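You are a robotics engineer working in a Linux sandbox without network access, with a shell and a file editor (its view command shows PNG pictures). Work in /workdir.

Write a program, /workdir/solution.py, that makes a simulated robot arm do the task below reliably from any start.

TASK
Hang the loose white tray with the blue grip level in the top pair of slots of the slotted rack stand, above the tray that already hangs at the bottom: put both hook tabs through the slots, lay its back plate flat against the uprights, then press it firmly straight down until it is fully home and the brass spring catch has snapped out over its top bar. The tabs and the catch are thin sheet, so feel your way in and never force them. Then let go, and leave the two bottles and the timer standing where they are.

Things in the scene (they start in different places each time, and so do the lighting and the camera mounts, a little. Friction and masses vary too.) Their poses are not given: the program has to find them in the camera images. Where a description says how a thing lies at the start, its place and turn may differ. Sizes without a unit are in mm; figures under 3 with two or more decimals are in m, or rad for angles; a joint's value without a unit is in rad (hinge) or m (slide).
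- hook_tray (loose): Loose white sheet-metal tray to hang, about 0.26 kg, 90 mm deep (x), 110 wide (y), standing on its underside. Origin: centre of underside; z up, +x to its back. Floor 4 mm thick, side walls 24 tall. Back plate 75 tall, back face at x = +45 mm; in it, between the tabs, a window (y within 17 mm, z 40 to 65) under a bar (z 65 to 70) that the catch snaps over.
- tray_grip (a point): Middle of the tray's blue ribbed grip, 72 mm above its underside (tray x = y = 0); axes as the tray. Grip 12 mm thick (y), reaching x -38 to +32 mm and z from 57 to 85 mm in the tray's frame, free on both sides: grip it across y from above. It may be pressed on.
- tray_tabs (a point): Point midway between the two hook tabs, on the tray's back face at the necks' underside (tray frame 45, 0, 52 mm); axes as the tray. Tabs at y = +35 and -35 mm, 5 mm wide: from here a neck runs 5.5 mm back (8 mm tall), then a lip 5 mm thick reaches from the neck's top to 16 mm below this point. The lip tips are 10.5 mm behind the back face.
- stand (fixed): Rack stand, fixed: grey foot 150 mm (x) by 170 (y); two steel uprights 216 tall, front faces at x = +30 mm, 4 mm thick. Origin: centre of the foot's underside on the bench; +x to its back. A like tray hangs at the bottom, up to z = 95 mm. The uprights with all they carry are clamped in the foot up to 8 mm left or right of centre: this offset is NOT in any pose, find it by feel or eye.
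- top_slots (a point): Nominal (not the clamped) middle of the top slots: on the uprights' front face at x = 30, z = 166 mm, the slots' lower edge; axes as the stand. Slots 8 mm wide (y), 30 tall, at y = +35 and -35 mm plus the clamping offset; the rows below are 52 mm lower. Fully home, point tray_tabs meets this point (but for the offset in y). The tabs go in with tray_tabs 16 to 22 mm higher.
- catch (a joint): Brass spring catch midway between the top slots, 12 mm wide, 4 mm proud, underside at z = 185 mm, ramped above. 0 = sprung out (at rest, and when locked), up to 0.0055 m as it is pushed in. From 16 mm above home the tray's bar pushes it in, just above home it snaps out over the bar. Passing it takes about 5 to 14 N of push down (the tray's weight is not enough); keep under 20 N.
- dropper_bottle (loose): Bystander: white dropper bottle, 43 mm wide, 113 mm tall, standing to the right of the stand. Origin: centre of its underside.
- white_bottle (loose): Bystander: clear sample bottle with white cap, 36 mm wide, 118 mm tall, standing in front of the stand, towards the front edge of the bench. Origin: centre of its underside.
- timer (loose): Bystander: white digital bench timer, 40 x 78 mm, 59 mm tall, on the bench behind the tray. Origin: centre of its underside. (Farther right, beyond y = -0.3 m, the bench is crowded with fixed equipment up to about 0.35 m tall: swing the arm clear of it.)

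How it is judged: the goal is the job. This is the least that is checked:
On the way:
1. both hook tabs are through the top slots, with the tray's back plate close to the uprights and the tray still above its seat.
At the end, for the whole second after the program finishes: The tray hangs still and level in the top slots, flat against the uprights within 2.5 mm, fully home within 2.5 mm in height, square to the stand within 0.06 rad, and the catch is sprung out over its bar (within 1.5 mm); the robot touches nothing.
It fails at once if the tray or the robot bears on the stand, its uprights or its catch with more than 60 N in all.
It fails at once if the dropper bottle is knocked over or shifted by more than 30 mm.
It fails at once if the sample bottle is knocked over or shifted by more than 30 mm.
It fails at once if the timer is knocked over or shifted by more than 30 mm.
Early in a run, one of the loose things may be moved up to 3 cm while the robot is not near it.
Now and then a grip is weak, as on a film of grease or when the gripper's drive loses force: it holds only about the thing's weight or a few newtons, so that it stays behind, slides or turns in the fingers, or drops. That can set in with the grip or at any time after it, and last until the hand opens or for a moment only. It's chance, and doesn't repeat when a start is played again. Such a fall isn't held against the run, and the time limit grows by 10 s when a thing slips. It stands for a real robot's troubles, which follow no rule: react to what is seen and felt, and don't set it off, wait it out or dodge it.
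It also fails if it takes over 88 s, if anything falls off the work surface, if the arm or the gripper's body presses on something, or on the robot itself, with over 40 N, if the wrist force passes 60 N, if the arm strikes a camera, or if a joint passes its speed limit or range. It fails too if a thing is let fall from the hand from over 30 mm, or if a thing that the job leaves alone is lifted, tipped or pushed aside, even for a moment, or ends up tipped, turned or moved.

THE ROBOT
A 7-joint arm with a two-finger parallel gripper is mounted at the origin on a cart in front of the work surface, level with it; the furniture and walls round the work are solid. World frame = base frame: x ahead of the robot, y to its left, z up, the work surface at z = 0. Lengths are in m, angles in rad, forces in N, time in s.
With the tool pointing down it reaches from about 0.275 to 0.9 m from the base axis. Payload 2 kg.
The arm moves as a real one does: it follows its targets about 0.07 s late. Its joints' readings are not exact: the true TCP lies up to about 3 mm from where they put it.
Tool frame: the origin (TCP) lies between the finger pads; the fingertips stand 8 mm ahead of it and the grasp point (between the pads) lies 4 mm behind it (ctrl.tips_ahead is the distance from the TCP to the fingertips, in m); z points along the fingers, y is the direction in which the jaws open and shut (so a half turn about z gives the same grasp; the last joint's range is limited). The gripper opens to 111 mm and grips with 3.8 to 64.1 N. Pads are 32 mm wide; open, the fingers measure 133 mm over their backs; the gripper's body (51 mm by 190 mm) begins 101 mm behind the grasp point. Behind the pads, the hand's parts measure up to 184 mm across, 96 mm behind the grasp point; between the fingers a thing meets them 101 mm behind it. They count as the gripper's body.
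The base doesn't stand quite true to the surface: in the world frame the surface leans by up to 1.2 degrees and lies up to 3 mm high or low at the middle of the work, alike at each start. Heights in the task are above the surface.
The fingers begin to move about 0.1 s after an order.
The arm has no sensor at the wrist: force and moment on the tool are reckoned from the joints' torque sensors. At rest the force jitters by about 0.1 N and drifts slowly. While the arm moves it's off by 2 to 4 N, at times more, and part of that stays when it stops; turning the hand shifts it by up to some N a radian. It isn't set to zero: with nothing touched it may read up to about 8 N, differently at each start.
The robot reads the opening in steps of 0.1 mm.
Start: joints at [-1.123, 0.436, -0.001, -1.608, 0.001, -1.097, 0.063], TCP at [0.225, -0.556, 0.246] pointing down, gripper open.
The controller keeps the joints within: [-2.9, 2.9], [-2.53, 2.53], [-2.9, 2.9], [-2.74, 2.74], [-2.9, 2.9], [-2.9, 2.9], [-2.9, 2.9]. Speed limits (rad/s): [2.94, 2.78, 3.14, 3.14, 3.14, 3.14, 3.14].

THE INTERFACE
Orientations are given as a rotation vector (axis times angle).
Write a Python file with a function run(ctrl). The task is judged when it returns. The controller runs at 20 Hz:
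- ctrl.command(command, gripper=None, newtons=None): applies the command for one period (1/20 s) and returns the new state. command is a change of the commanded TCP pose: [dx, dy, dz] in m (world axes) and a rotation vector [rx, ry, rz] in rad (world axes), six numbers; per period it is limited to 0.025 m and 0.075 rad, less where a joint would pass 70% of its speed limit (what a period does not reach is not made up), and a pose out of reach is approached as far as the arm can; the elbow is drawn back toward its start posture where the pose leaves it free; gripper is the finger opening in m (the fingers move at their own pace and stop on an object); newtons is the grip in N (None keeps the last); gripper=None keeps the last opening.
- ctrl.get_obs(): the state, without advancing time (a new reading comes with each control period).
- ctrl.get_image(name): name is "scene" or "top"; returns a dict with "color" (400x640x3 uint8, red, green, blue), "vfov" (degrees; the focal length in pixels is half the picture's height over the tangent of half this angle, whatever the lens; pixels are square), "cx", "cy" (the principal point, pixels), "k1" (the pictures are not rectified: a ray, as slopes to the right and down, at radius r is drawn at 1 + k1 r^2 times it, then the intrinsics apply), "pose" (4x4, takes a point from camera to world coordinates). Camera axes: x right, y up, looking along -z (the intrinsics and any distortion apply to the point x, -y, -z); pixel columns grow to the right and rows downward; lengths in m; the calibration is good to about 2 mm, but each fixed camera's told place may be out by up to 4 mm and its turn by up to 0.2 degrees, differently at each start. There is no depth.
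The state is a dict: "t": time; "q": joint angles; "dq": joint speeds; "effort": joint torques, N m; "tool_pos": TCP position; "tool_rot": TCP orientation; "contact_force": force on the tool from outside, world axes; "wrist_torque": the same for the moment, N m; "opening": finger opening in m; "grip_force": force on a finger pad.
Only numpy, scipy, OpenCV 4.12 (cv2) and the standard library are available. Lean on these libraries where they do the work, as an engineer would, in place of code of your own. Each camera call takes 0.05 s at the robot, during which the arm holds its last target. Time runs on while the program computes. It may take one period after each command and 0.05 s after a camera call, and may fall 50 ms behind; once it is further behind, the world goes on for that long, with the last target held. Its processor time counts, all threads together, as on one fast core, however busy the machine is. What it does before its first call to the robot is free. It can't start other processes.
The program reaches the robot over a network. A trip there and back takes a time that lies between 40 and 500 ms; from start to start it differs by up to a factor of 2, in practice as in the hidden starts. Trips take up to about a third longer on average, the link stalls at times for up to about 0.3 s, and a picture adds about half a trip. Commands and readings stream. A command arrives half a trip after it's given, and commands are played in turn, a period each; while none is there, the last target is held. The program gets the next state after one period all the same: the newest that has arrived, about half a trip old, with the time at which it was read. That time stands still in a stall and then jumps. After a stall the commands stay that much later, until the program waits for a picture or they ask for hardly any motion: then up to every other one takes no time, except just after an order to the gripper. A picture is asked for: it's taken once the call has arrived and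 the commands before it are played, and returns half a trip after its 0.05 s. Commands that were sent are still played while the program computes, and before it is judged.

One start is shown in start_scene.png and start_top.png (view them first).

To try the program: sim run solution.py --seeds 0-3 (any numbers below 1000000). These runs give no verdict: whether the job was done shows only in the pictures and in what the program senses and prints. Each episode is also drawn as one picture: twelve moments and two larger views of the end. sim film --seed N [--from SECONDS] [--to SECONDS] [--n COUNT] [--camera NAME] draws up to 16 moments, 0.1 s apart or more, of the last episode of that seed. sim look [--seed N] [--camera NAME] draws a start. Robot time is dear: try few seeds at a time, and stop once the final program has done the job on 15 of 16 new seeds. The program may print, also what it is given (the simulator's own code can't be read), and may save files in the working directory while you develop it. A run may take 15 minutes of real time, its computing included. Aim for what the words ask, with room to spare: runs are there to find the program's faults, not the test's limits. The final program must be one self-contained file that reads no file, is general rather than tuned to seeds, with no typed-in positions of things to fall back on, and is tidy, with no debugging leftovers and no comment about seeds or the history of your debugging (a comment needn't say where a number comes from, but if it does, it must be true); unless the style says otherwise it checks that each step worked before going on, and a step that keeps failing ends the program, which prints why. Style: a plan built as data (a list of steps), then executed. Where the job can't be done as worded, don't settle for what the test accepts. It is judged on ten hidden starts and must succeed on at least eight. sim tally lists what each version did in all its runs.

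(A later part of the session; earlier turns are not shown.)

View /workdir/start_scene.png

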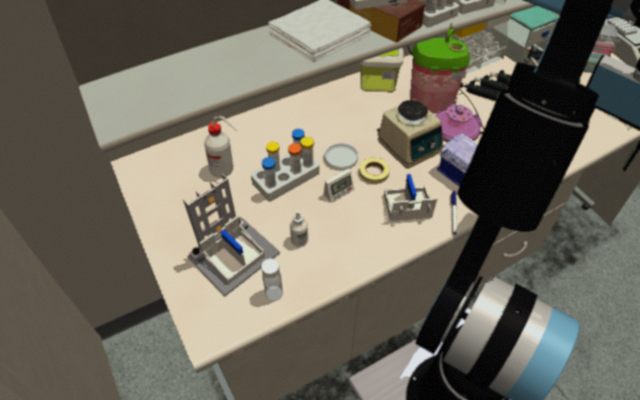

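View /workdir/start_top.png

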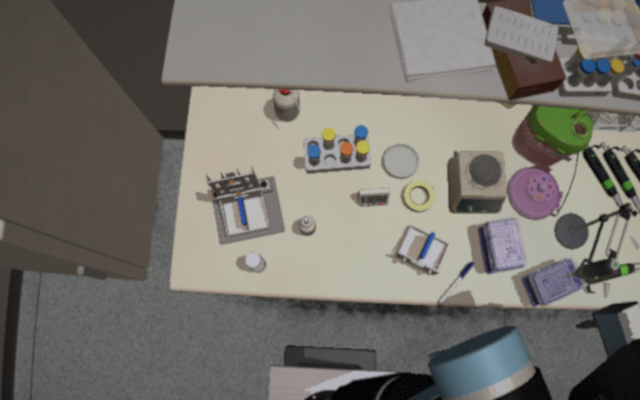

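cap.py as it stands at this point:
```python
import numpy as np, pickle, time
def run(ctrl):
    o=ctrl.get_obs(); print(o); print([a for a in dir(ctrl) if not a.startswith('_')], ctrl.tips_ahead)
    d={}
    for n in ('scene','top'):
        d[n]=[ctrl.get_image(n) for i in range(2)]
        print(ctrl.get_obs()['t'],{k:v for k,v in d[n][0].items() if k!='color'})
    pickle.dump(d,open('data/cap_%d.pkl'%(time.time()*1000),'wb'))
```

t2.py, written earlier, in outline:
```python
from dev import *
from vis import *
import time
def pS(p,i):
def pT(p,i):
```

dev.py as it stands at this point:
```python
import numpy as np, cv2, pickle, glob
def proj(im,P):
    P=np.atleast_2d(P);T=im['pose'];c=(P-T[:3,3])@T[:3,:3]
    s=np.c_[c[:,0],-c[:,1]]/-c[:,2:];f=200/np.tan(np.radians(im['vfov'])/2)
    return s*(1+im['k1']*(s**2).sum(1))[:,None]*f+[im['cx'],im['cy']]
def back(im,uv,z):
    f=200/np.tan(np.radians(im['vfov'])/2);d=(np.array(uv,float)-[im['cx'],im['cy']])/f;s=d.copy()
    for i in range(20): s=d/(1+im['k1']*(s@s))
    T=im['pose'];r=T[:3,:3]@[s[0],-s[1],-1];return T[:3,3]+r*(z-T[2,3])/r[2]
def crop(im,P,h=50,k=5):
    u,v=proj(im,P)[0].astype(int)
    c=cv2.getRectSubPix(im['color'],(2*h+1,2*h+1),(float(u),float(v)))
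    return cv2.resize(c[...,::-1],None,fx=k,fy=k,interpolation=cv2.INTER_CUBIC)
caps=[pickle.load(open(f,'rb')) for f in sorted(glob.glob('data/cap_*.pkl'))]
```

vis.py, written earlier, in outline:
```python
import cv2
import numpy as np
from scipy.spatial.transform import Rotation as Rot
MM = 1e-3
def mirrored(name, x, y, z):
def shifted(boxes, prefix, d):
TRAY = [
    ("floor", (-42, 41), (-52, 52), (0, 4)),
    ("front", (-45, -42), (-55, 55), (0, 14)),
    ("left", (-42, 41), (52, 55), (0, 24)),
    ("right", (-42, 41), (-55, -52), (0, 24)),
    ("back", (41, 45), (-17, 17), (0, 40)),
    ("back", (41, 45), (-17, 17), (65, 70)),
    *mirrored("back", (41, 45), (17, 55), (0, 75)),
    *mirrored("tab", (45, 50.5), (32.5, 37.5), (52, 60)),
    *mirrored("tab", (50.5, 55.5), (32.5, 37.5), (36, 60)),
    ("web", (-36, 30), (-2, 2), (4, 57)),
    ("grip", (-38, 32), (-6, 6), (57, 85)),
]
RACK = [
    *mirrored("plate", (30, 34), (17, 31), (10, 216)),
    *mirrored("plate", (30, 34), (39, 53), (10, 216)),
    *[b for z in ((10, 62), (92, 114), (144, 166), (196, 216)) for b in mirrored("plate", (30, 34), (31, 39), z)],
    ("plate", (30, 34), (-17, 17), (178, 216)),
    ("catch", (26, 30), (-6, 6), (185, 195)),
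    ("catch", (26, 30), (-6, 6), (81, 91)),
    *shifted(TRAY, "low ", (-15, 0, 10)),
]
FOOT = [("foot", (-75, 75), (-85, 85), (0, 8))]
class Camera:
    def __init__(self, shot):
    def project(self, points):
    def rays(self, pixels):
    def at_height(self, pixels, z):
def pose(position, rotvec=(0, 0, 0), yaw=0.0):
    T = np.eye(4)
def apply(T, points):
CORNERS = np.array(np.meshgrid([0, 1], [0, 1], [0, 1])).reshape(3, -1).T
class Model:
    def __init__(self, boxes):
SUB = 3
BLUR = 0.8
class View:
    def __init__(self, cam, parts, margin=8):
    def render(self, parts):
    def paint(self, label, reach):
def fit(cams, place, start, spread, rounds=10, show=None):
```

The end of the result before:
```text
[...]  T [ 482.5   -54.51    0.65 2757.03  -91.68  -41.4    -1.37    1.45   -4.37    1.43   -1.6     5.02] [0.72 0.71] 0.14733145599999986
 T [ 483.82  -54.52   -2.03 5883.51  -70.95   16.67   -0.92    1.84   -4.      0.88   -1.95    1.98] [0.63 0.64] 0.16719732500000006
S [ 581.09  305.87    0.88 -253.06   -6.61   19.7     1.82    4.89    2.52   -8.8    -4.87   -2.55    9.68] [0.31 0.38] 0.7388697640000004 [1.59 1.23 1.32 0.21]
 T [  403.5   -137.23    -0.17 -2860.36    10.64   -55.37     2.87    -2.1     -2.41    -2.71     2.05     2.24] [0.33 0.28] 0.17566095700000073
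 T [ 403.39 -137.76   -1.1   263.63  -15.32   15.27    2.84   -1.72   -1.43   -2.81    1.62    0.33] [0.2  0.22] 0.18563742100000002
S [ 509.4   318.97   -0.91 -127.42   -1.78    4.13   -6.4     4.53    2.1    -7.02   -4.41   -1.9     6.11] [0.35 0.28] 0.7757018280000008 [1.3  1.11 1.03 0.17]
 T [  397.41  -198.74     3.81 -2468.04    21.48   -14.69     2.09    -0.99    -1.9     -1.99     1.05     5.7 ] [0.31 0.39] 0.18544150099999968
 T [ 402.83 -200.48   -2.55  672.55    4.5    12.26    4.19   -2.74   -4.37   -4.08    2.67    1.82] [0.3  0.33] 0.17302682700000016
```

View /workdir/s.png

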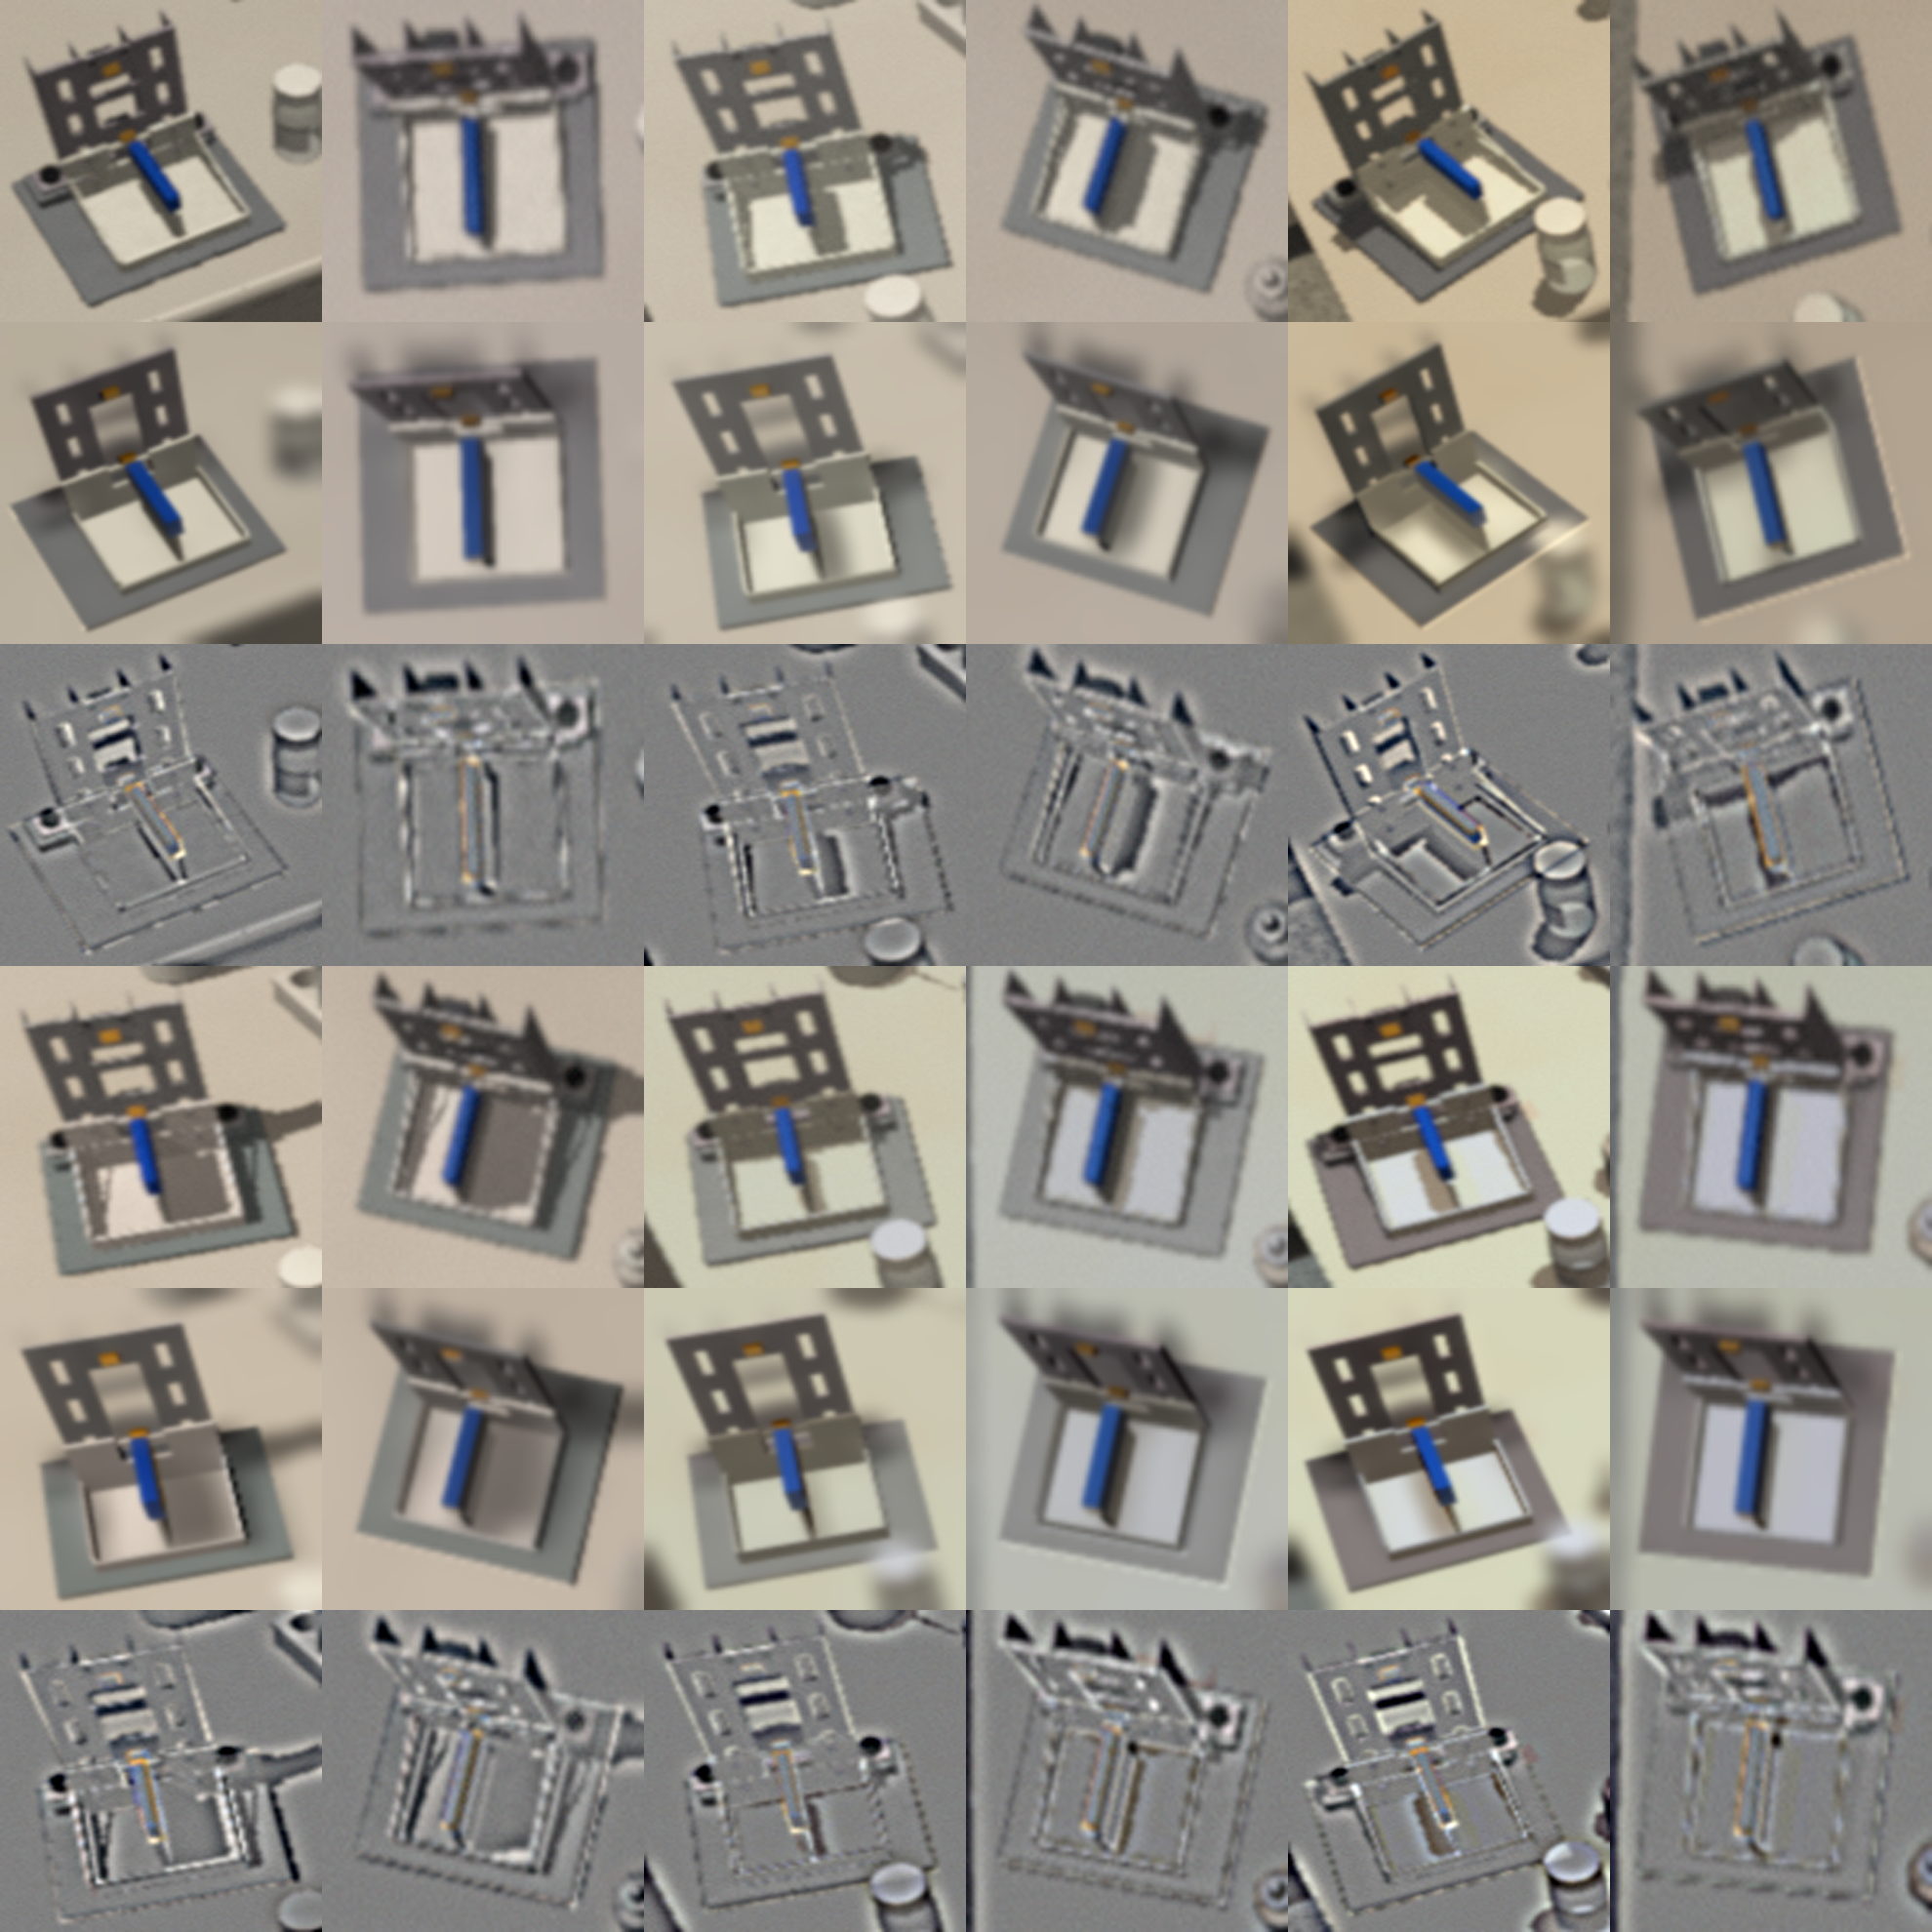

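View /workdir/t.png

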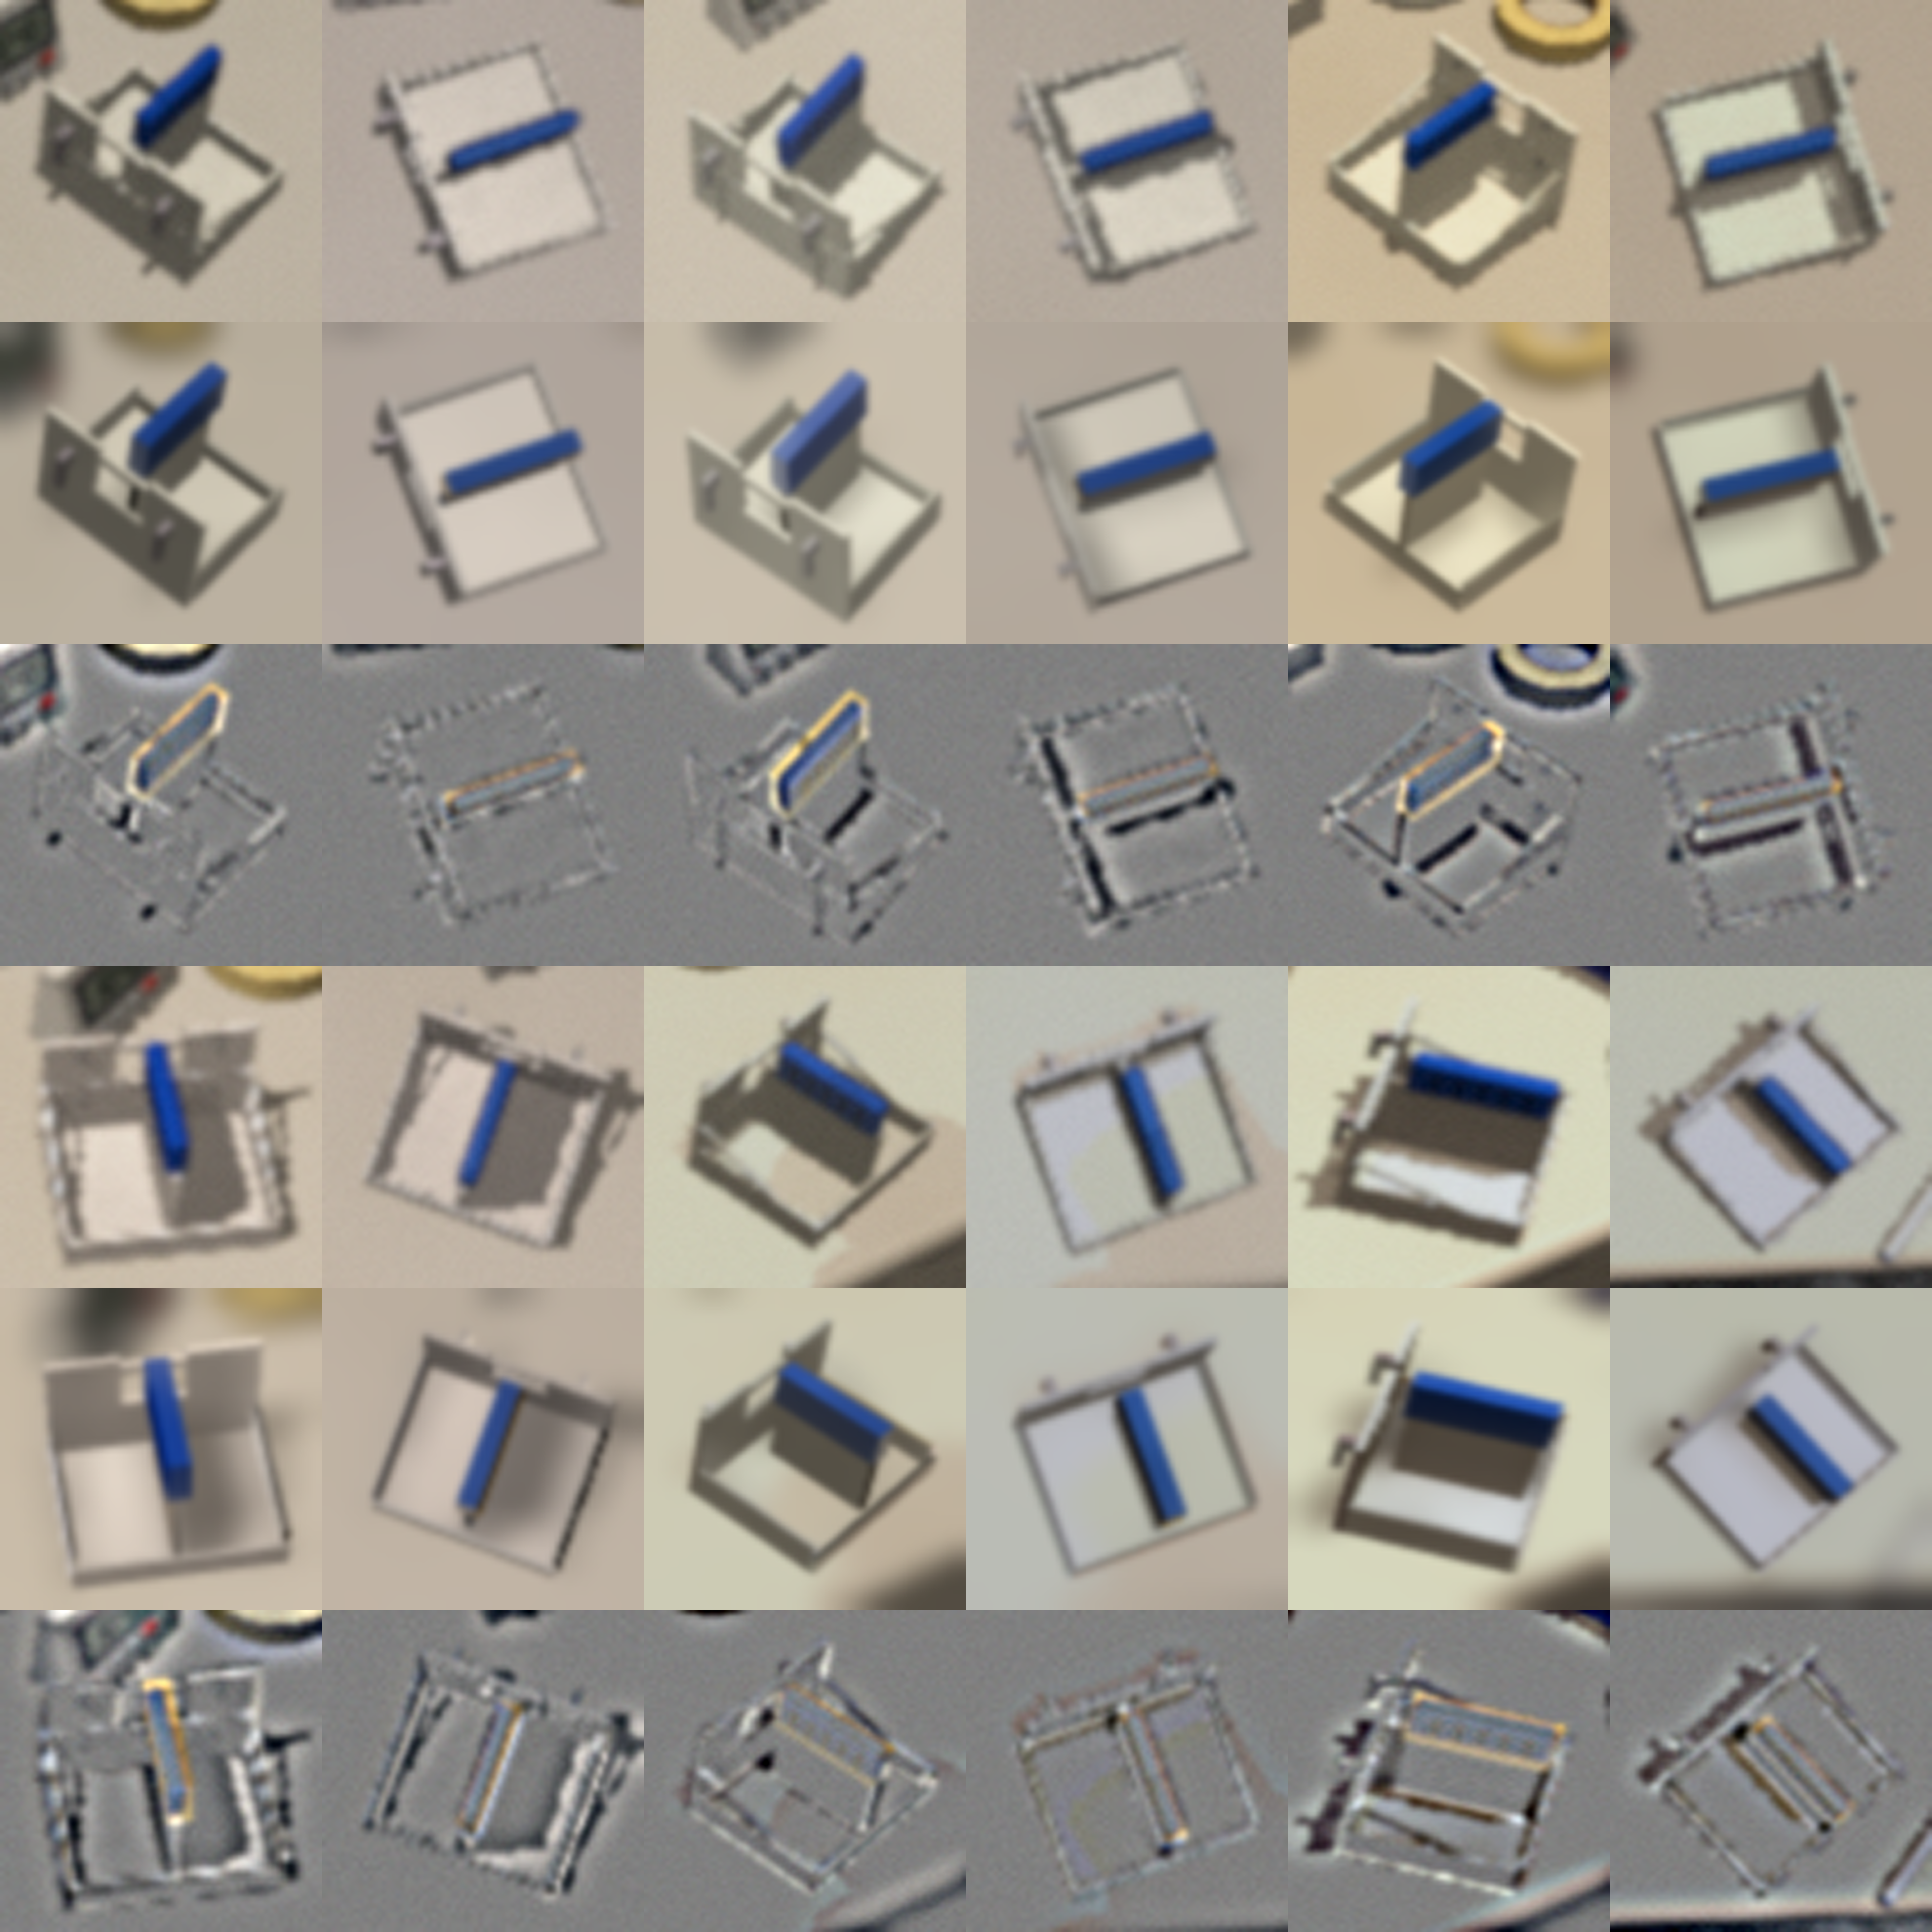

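```bash
cd /workdir; sim run cap.py --seeds 6-15 | grep -c ran; sim look --seed 0 --camera foo; ls pics; cat > t3.py <<'E'
from t2 import *
res=pickle.load(open('data/S.pk','rb'))
def rect(cam,T,P):
    uv=cam.project(apply(T,P*MM)).astype(np.float32)
    return cv2.remap(cam.image,uv[...,0],uv[...,1],cv2.INTER_CUBIC)
k=4
Y,Z=np.meshgrid(np.arange(90,-90,-1/k),np.arange(240,0,-1/k))
acc=[]
for d,p in zip(caps,res):
    acc.append(rect(Camera(d['scene'][0]),pS(p,0)[1][1],np.dstack([Y*0+30,Y,Z])))
a=np.clip(np.mean([acc[i] for i in (0,1,3,4,5)],0)*1.2,0,255).astype(np.uint8)
Y2,X=np.meshgrid(np.arange(90,-90,-1/k),np.arange(120,-120,-1/k))
bs=[]
for z,ci,part in ((216,0,1),(30,1,0)):
  b=np.clip(np.mean([rect(Camera(d[('scene','top')[ci]][0]),pS(p,ci)[part][1],np.dstack([X,Y2,X*0+z])) for d,p in zip(caps,res)],0)*1.2,0,255).astype(np.uint8);bs.append(b)
for im,top in ((a,240),(bs[0],120),(bs[1],120)):
  for y in range(-80,81,10): cv2.line(im,((90-y)*k,0),((90-y)*k,20 if y%50 else 960),(255,0,0),1)
  for z in range(0,240,10): cv2.line(im,(0,z*k),(20 if (top-z)%50 else 720,z*k),(255,0,0),1);cv2.putText(im,str(top-z),(22,z*k),0,.4,(255,0,0))
cv2.imwrite('a.png',np.hstack([a]+bs)[...,::-1])
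E
mkdir -p data2; ls data/cap_* | tail -10 | xargs -I{} mv {} data2/; python3 t3.py; mv data2/* data/
```

View /workdir/a.png

```text
10
refused: cameras: scene, top
```

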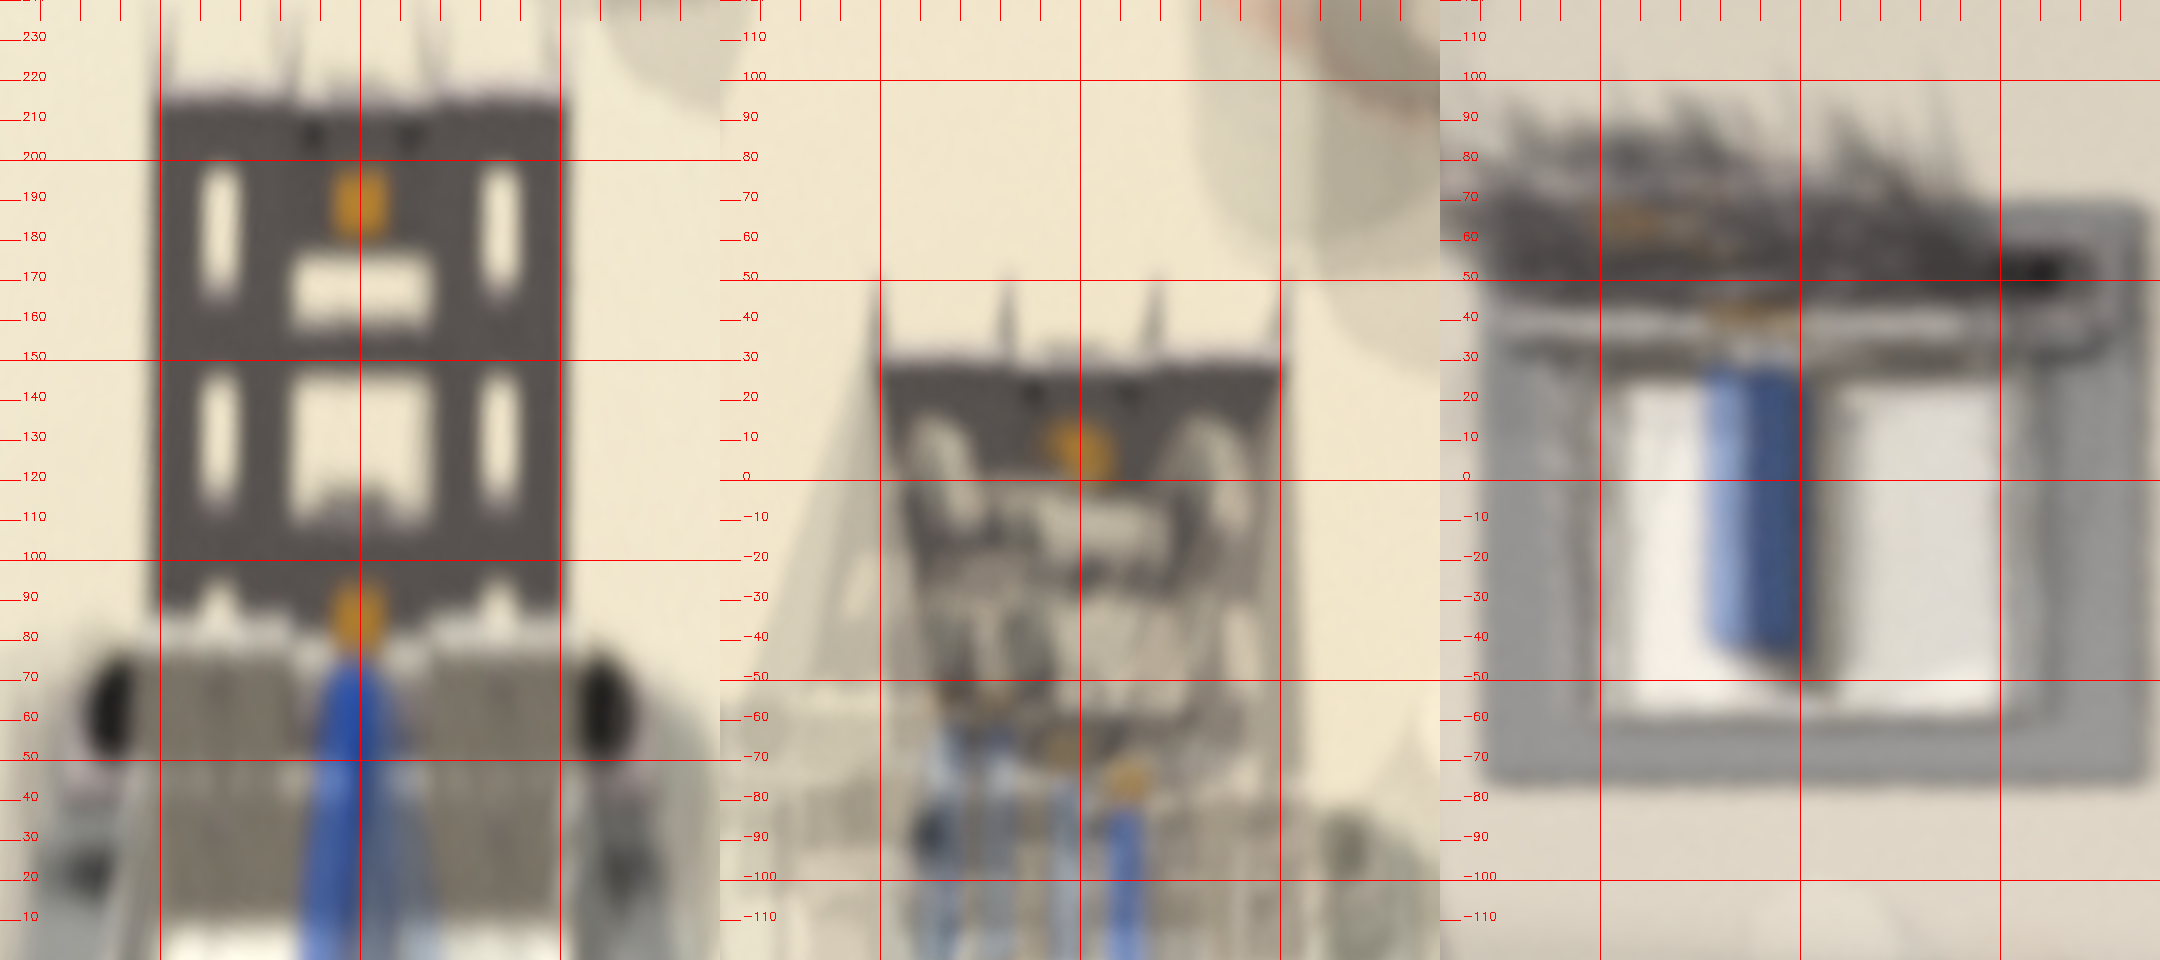

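```bash
cd /workdir; cat > t4.py <<'E'
from dev import *
import vis
from vis import *
from multiprocessing import Pool
np.set_printoptions(suppress=True,linewidth=200,precision=2)
cv2.setNumThreads(1)
D=dict(fw=3,fh=14,sw=3,bw=4,gx0=-37,gx1=31,gy=5,gz0=59,gz1=85,wx0=-36,wx1=30,wy=2,yi=18,yo=52,fx=52,ft=1.5,cz0=176,cz1=214,cx=31,bz0=146,bz1=156,bx=33,lz=106,fz=8,cat=196,kx0=22,kx1=52,ky0=58,ky1=80,kz=26,nx=37,ny=68,nr=6,nz=42,pt=4,blur=8)
def build(D):
    d=type('o',(),D)
    TRAY = [
    ("floor", (-45+d.fw, 45-d.bw), (-55+d.sw, 55-d.sw), (0, 4)),
    ("front", (-45, -45+d.fw), (-55+d.sw, 55-d.sw), (0, d.fh)),
    ("left", (-45, 45-d.bw), (55-d.sw, 55), (0, 24)),
    ("right", (-45, 45-d.bw), (-55, -55+d.sw), (0, 24)),
    ("back", (45-d.bw, 45), (-17, 17), (0, 40)),
    ("back", (45-d.bw, 45), (-17, 17), (65, 70)),
    *mirrored("back", (45-d.bw, 45), (17, 55), (0, 75)),
    *mirrored("tab", (45, 50.5), (32.5, 37.5), (52, 60)),
    *mirrored("tab", (50.5, 55.5), (32.5, 37.5), (36, 60)),
    ("web", (d.wx0, d.wx1), (-d.wy, d.wy), (4, d.gz0)),
    ("grip", (d.gx0, d.gx1), (-d.gy, d.gy), (d.gz0, d.gz1))]
    X=(30,30+d.pt)
    RACK = [
    *mirrored("plate", X, (d.yi, 31), (10, 216)),
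    *mirrored("plate", X, (39, d.yo), (10, 216)),
    *[b for z in ((10, 62), (92, 114), (144, 166), (196, 216)) for b in mirrored("plate", X, (31, 39), z)],
    *mirrored("plate",(X[1],d.fx),(d.yi,d.yi+d.ft),(10,216)),
    *mirrored("plate",(X[1],d.fx),(d.yo-d.ft,d.yo),(10,216)),
    *[("plate", (d.cx, d.cx+3), (-d.yi, d.yi), z) for z in ((d.cz0,d.cz1),(d.bz0,d.bz1),(72,d.lz))],
    ("catch", (26, 30), (-6, 6), (185, d.cat)),
    ("catch", (26, 30), (-6, 6), (81, d.cat-104)),
    *shifted(TRAY, "low ", (-15, 0, 10))]
    FOOT = [("foot", (-75, 75), (-85, 85), (0, d.fz)),*mirrored("clamp",(d.kx0,d.kx1),(d.ky0,d.ky1),(d.fz,d.kz)),*mirrored("knob",(d.nx-d.nr,d.nx+d.nr),(d.ny-d.nr,d.ny+d.nr),(d.kz,d.nz))]
    vis.BLUR=d.blur/10
    global mT,mR,mF
    mT,mR,mF=Model(TRAY),Model(RACK),Model(FOOT)
def pS(p,i):
    T=pose(p[:3]+(p[7:10] if i==0 else p[10:13]),(*p[4:6],0),p[3]); return [(mF,T),(mR,T@pose((0,p[6],0)))]
def pT(p,i):
    return [(mT,pose(p[:3]+(p[6:9] if i==0 else p[9:12]),(*p[4:6],0),p[3]))]
CAMS=[[Camera(d[n][0]) for n in ('scene','top')] for d in caps]
def dofit(a):
    k,D=a;build(D);cams=CAMS[k]
    g=sorted(grips(cams[1]),key=lambda a:-a[0][1]); assert len(g)==2
    c,y=g[0]; y=(y+np.pi/2)%np.pi-np.pi/2
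    c=cams[1].at_height(cams[1].project(np.r_[c,.085])[None],.095)[0,:2]+.018*np.array([np.cos(y),np.sin(y)])
    ps,s,sd=fit(cams,pS,[*c,0,y,0,0,0]+[0]*6,[.02,.02,.003,.1,.02,.02,.008]+[.003]*6,21)
    c,y=g[1];o=[]
    for yy in (y,y+np.pi):
        p,s,sd=fit(cams,pT,[*(c+.003*np.array([np.cos(yy),np.sin(yy)])),0,yy,0,0]+[0]*6,[.02,.02,.003,.1,.02,.02]+[.003]*6,15)
        o.append((sum(s),p))
    o.sort(key=lambda a:a[0])
    return ps,o[0][1],o[0][0],o[1][0]
def cost(a):
    k,D,D0,ps,pt=a;c=0
    for pl,p in ((pS,ps),(pT,pt)):
        for i,cam in enumerate(CAMS[k]):
            build(D0);v=View(cam,pl(p,i));build(D)
            pa,_=v.paint(v.render(pl(p,i))[0],7)
            c+=np.log1p(((v.image-pa)**2).mean(-1)/64).sum()
    return c
if __name__=='__main__':
  with Pool(4) as P:
    for it,step in enumerate((2,1,1,.5,.5,0)):
        R=P.map(dofit,[(k,D) for k in range(16)])
        print('tilt',np.mean([r[0][4:6] for r in R],0)*1e3,np.std([r[0][4:6] for r in R],0)*1e3,np.mean([r[1][4:6] for r in R],0)*1e3,np.std([r[1][4:6] for r in R],0)*1e3)
        if not step: break
        D0=dict(D)
        f=lambda D:sum(P.map(cost,[(k,D,D0,*R[k][:2]) for k in range(16)]))
        best=f(D)
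        for key in D:
            for s in (step,-step):
                imp=0
                while imp<4:
                    E={**D,key:D[key]+s}
                    if key in('ft','sw','fw','wy','bw','pt') and E[key]<.5:break
                    c=f(E)
                    if c<best-1: best,D,imp=c,E,imp+1
                    else: break
                if imp:break
        print(best,D,flush=True)
    for r in R: print(r[0]*1e3,r[1][:6]*1e3,np.array(r[2:]))
E
export OPENBLAS_NUM_THREADS=1; time python3 t4.py
```

```text
tilt [-6.03  2.16] [3.66 5.08] [-5.33 17.56] [26.76 17.33]
215921.1 {'fw': 3, 'fh': 18, 'sw': 3, 'bw': 4, 'gx0': -37, 'gx1': 31, 'gy': 5, 'gz0': 61, 'gz1': 83, 'wx0': -40, 'wx1': 38, 'wy': 2, 'yi': 18, 'yo': 52, 'fx': 52, 'ft': 1.5, 'cz0': 176, 'cz1': 212, 'cx': 31, 'bz0': 146, 'bz1': 158, 'bx': 33, 'lz': 110, 'fz': 10, 'cat': 202, 'kx0': 20, 'kx1': 60, 'ky0': 62, 'ky1': 74, 'kz': 28, 'nx': 35, 'ny': 68, 'nr': 6, 'nz': 40, 'pt': 4, 'blur': 8}
tilt [-5.5   3.82] [3.7  4.31] [-4.18 19.26] [25.54 18.96]
210885.7 {'fw': 4, 'fh': 18, 'sw': 3, 'bw': 4, 'gx0': -37, 'gx1': 31, 'gy': 5, 'gz0': 60, 'gz1': 83, 'wx0': -40, 'wx1': 41, 'wy': 2, 'yi': 18, 'yo': 52, 'fx': 51, 'ft': 1.5, 'cz0': 175, 'cz1': 213, 'cx': 31, 'bz0': 145, 'bz1': 158, 'bx': 33, 'lz': 110, 'fz': 11, 'cat': 201, 'kx0': 20, 'kx1': 64, 'ky0': 61, 'ky1': 74, 'kz': 29, 'nx': 35, 'ny': 67, 'nr': 6, 'nz': 39, 'pt': 5, 'blur': 9}
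tilt [-4.82  5.71] [3.8  4.53] [-2.3  19.85] [28.89 19.77]
209846.16 {'fw': 4, 'fh': 18, 'sw': 3, 'bw': 4, 'gx0': -36, 'gx1': 31, 'gy': 5, 'gz0': 60, 'gz1': 83, 'wx0': -40, 'wx1': 41, 'wy': 2, 'yi': 18, 'yo': 52, 'fx': 51, 'ft': 1.5, 'cz0': 175, 'cz1': 213, 'cx': 31, 'bz0': 145, 'bz1': 158, 'bx': 33, 'lz': 111, 'fz': 11, 'cat': 201, 'kx0': 19, 'kx1': 65, 'ky0': 59, 'ky1': 73, 'kz': 29, 'nx': 36, 'ny': 66, 'nr': 6, 'nz': 36, 'pt': 5, 'blur': 9}
tilt [-4.75  5.83] [3.63 4.65] [-2.62 18.1 ] [28.75 19.35]
208084.55 {'fw': 4, 'fh': 18, 'sw': 3.5, 'bw': 4, 'gx0': -36.5, 'gx1': 30.5, 'gy': 5.5, 'gz0': 60.5, 'gz1': 82.5, 'wx0': -40, 'wx1': 41, 'wy': 2, 'yi': 18, 'yo': 51.5, 'fx': 51, 'ft': 1.0, 'cz0': 174.5, 'cz1': 212.5, 'cx': 31, 'bz0': 144.5, 'bz1': 158, 'bx': 33, 'lz': 110.5, 'fz': 10.5, 'cat': 201.5, 'kx0': 19, 'kx1': 65.5, 'ky0': 58.5, 'ky1': 73, 'kz': 29, 'nx': 36, 'ny': 65.5, 'nr': 6, 'nz': 36.5, 'pt': 4.5, 'blur': 9}
tilt [-5.11  5.32] [3.65 5.09] [-1.81 19.83] [29.65 20.17]
208114.14 {'fw': 4, 'fh': 18, 'sw': 3.5, 'bw': 4, 'gx0': -36.0, 'gx1': 30.5, 'gy': 5.5, 'gz0': 60.5, 'gz1': 82.5, 'wx0': -40.5, 'wx1': 41, 'wy': 2, 'yi': 18, 'yo': 51.5, 'fx': 51, 'ft': 1.0, 'cz0': 174.5, 'cz1': 212.5, 'cx': 31, 'bz0': 144.5, 'bz1': 158, 'bx': 33, 'lz': 110.5, 'fz': 10.5, 'cat': 201.0, 'kx0': 19.5, 'kx1': 65.5, 'ky0': 58.5, 'ky1': 73, 'kz': 28.5, 'nx': 36, 'ny': 65.5, 'nr': 6.5, 'nz': 37.0, 'pt': 4.5, 'blur': 9}
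tilt [-5.14  5.16] [3.61 5.  ] [-1.68 19.18] [29.88 19.94]
[439.96 266.47  -0.53  46.71 -12.56  -0.58  -8.22   0.42   2.8   -0.39  -0.39  -2.54  -0.14] [ 473.83 -121.07   -1.38 1904.18  -26.42   -6.38] [0.32 0.8 ]
[ 542.97  280.92   -1.89 -295.31   -7.88    6.18    5.02   -3.5    -0.16   -1.75    3.44    0.09   -0.13] [ 469.57   -4.08   -4.82 1898.37  -17.93   39.52] [0.57 0.89]
[480.64 316.86  -0.76 270.52  -1.17  19.69  -1.93   3.2   -0.4   -4.69  -3.21   0.45   3.93] [ 496.96  -45.5     3.75 4954.49   22.37   28.82] [0.64 0.9 ]
[ 554.03  281.86   -2.4  -247.33   -5.28    5.98    1.96   -1.25    2.31   -5.33    1.22   -2.28    2.93] [ 483.98  -54.21   -2.5  5882.64  -83.72   12.25] [1.23 1.39]
[ 582.35  308.11   -2.84 -254.08   -6.06   12.08    1.96    0.94    1.     -0.43   -0.89   -0.98   -2.41] [ 404.15 -137.85   -1.    267.34   -9.65   14.16] [0.34 0.56]
[ 509.84  320.24   -3.54 -128.68   -3.74    4.71   -6.52    2.36    1.13   -2.08   -2.24   -0.91   -1.45] [ 400.63 -198.      0.54  675.07   23.13   19.59] [0.48 0.61]
[579.79 265.78  -1.83 162.86  -6.08   4.65   1.75  -3.6    1.85  -1.25   3.56  -1.84  -0.58] [566.2  -13.51   2.76  60.57 -20.92  42.98] [0.67 1.05]
[519.34 318.09   1.29 -73.78  -5.     4.96   8.29   2.07   2.44  -2.8   -2.02  -2.59   4.09] [ 551.8    -8.15    0.63 2792.97   -7.23   17.94] [0.45 1.22]
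[494.09 201.5   -0.22 169.57 -10.38  -0.68   4.55   2.24   1.4    0.03  -2.17  -1.48  -0.24] [ 474.64 -124.95    0.58  350.89   -4.99   -8.5 ] [0.34 0.55]
[ 589.87  281.23   -3.34 -165.29   -5.27   -0.74   -3.03   -1.19    0.11   -3.96    1.23   -0.01    0.62] [ 460.48  -57.58   -0.59 1247.83   29.79   14.97] [0.39 0.52]
[ 531.64  218.06   -0.07 -212.14   -0.14    3.82    0.7     0.49    0.9    -1.42   -0.47   -0.87    1.35] [ 513.11   -9.34   -0.7  5375.33   40.99   26.33] [0.41 0.82]
[ 494.91  133.17    0.6  -282.66   -8.53    8.9    -5.21   -0.29    1.52    0.1     0.31   -1.38    0.5 ] [ 443.92 -238.16    3.09 1259.14  -24.48   67.87] [1.01 1.16]
[ 530.58  218.4    -1.49 -194.23   -3.42    1.4    -1.89   -0.13   -1.16   -0.93    0.17    1.22   -0.55] [ 543.34  -49.41    1.68 2752.67   -6.3   -10.45] [0.45 1.06]
[ 577.63  222.74   -1.42 -143.62   -7.04    2.57   -7.17   -1.2     0.48   -1.96    1.21   -0.31    0.53] [482.4  -38.41  -0.08 766.55  18.18  32.82] [0.42 0.53]
[521.21 319.1    2.32 217.01  -0.49   4.18   3.41   2.31   1.25  -3.85  -2.26  -1.29   6.17] [ 516.01   43.15    1.6  1855.16   32.55   10.23] [0.67 0.97]
[ 519.47  164.87   -1.59 -275.87    0.73    5.43    1.77    1.76   -2.06   -6.13   -1.74    2.      4.54] [ 400.83 -150.86    1.97 4550.51    7.77    4.66] [0.43 0.77]

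real	2m46.269s
user	10m34.641s
sys	0m1.774s
```

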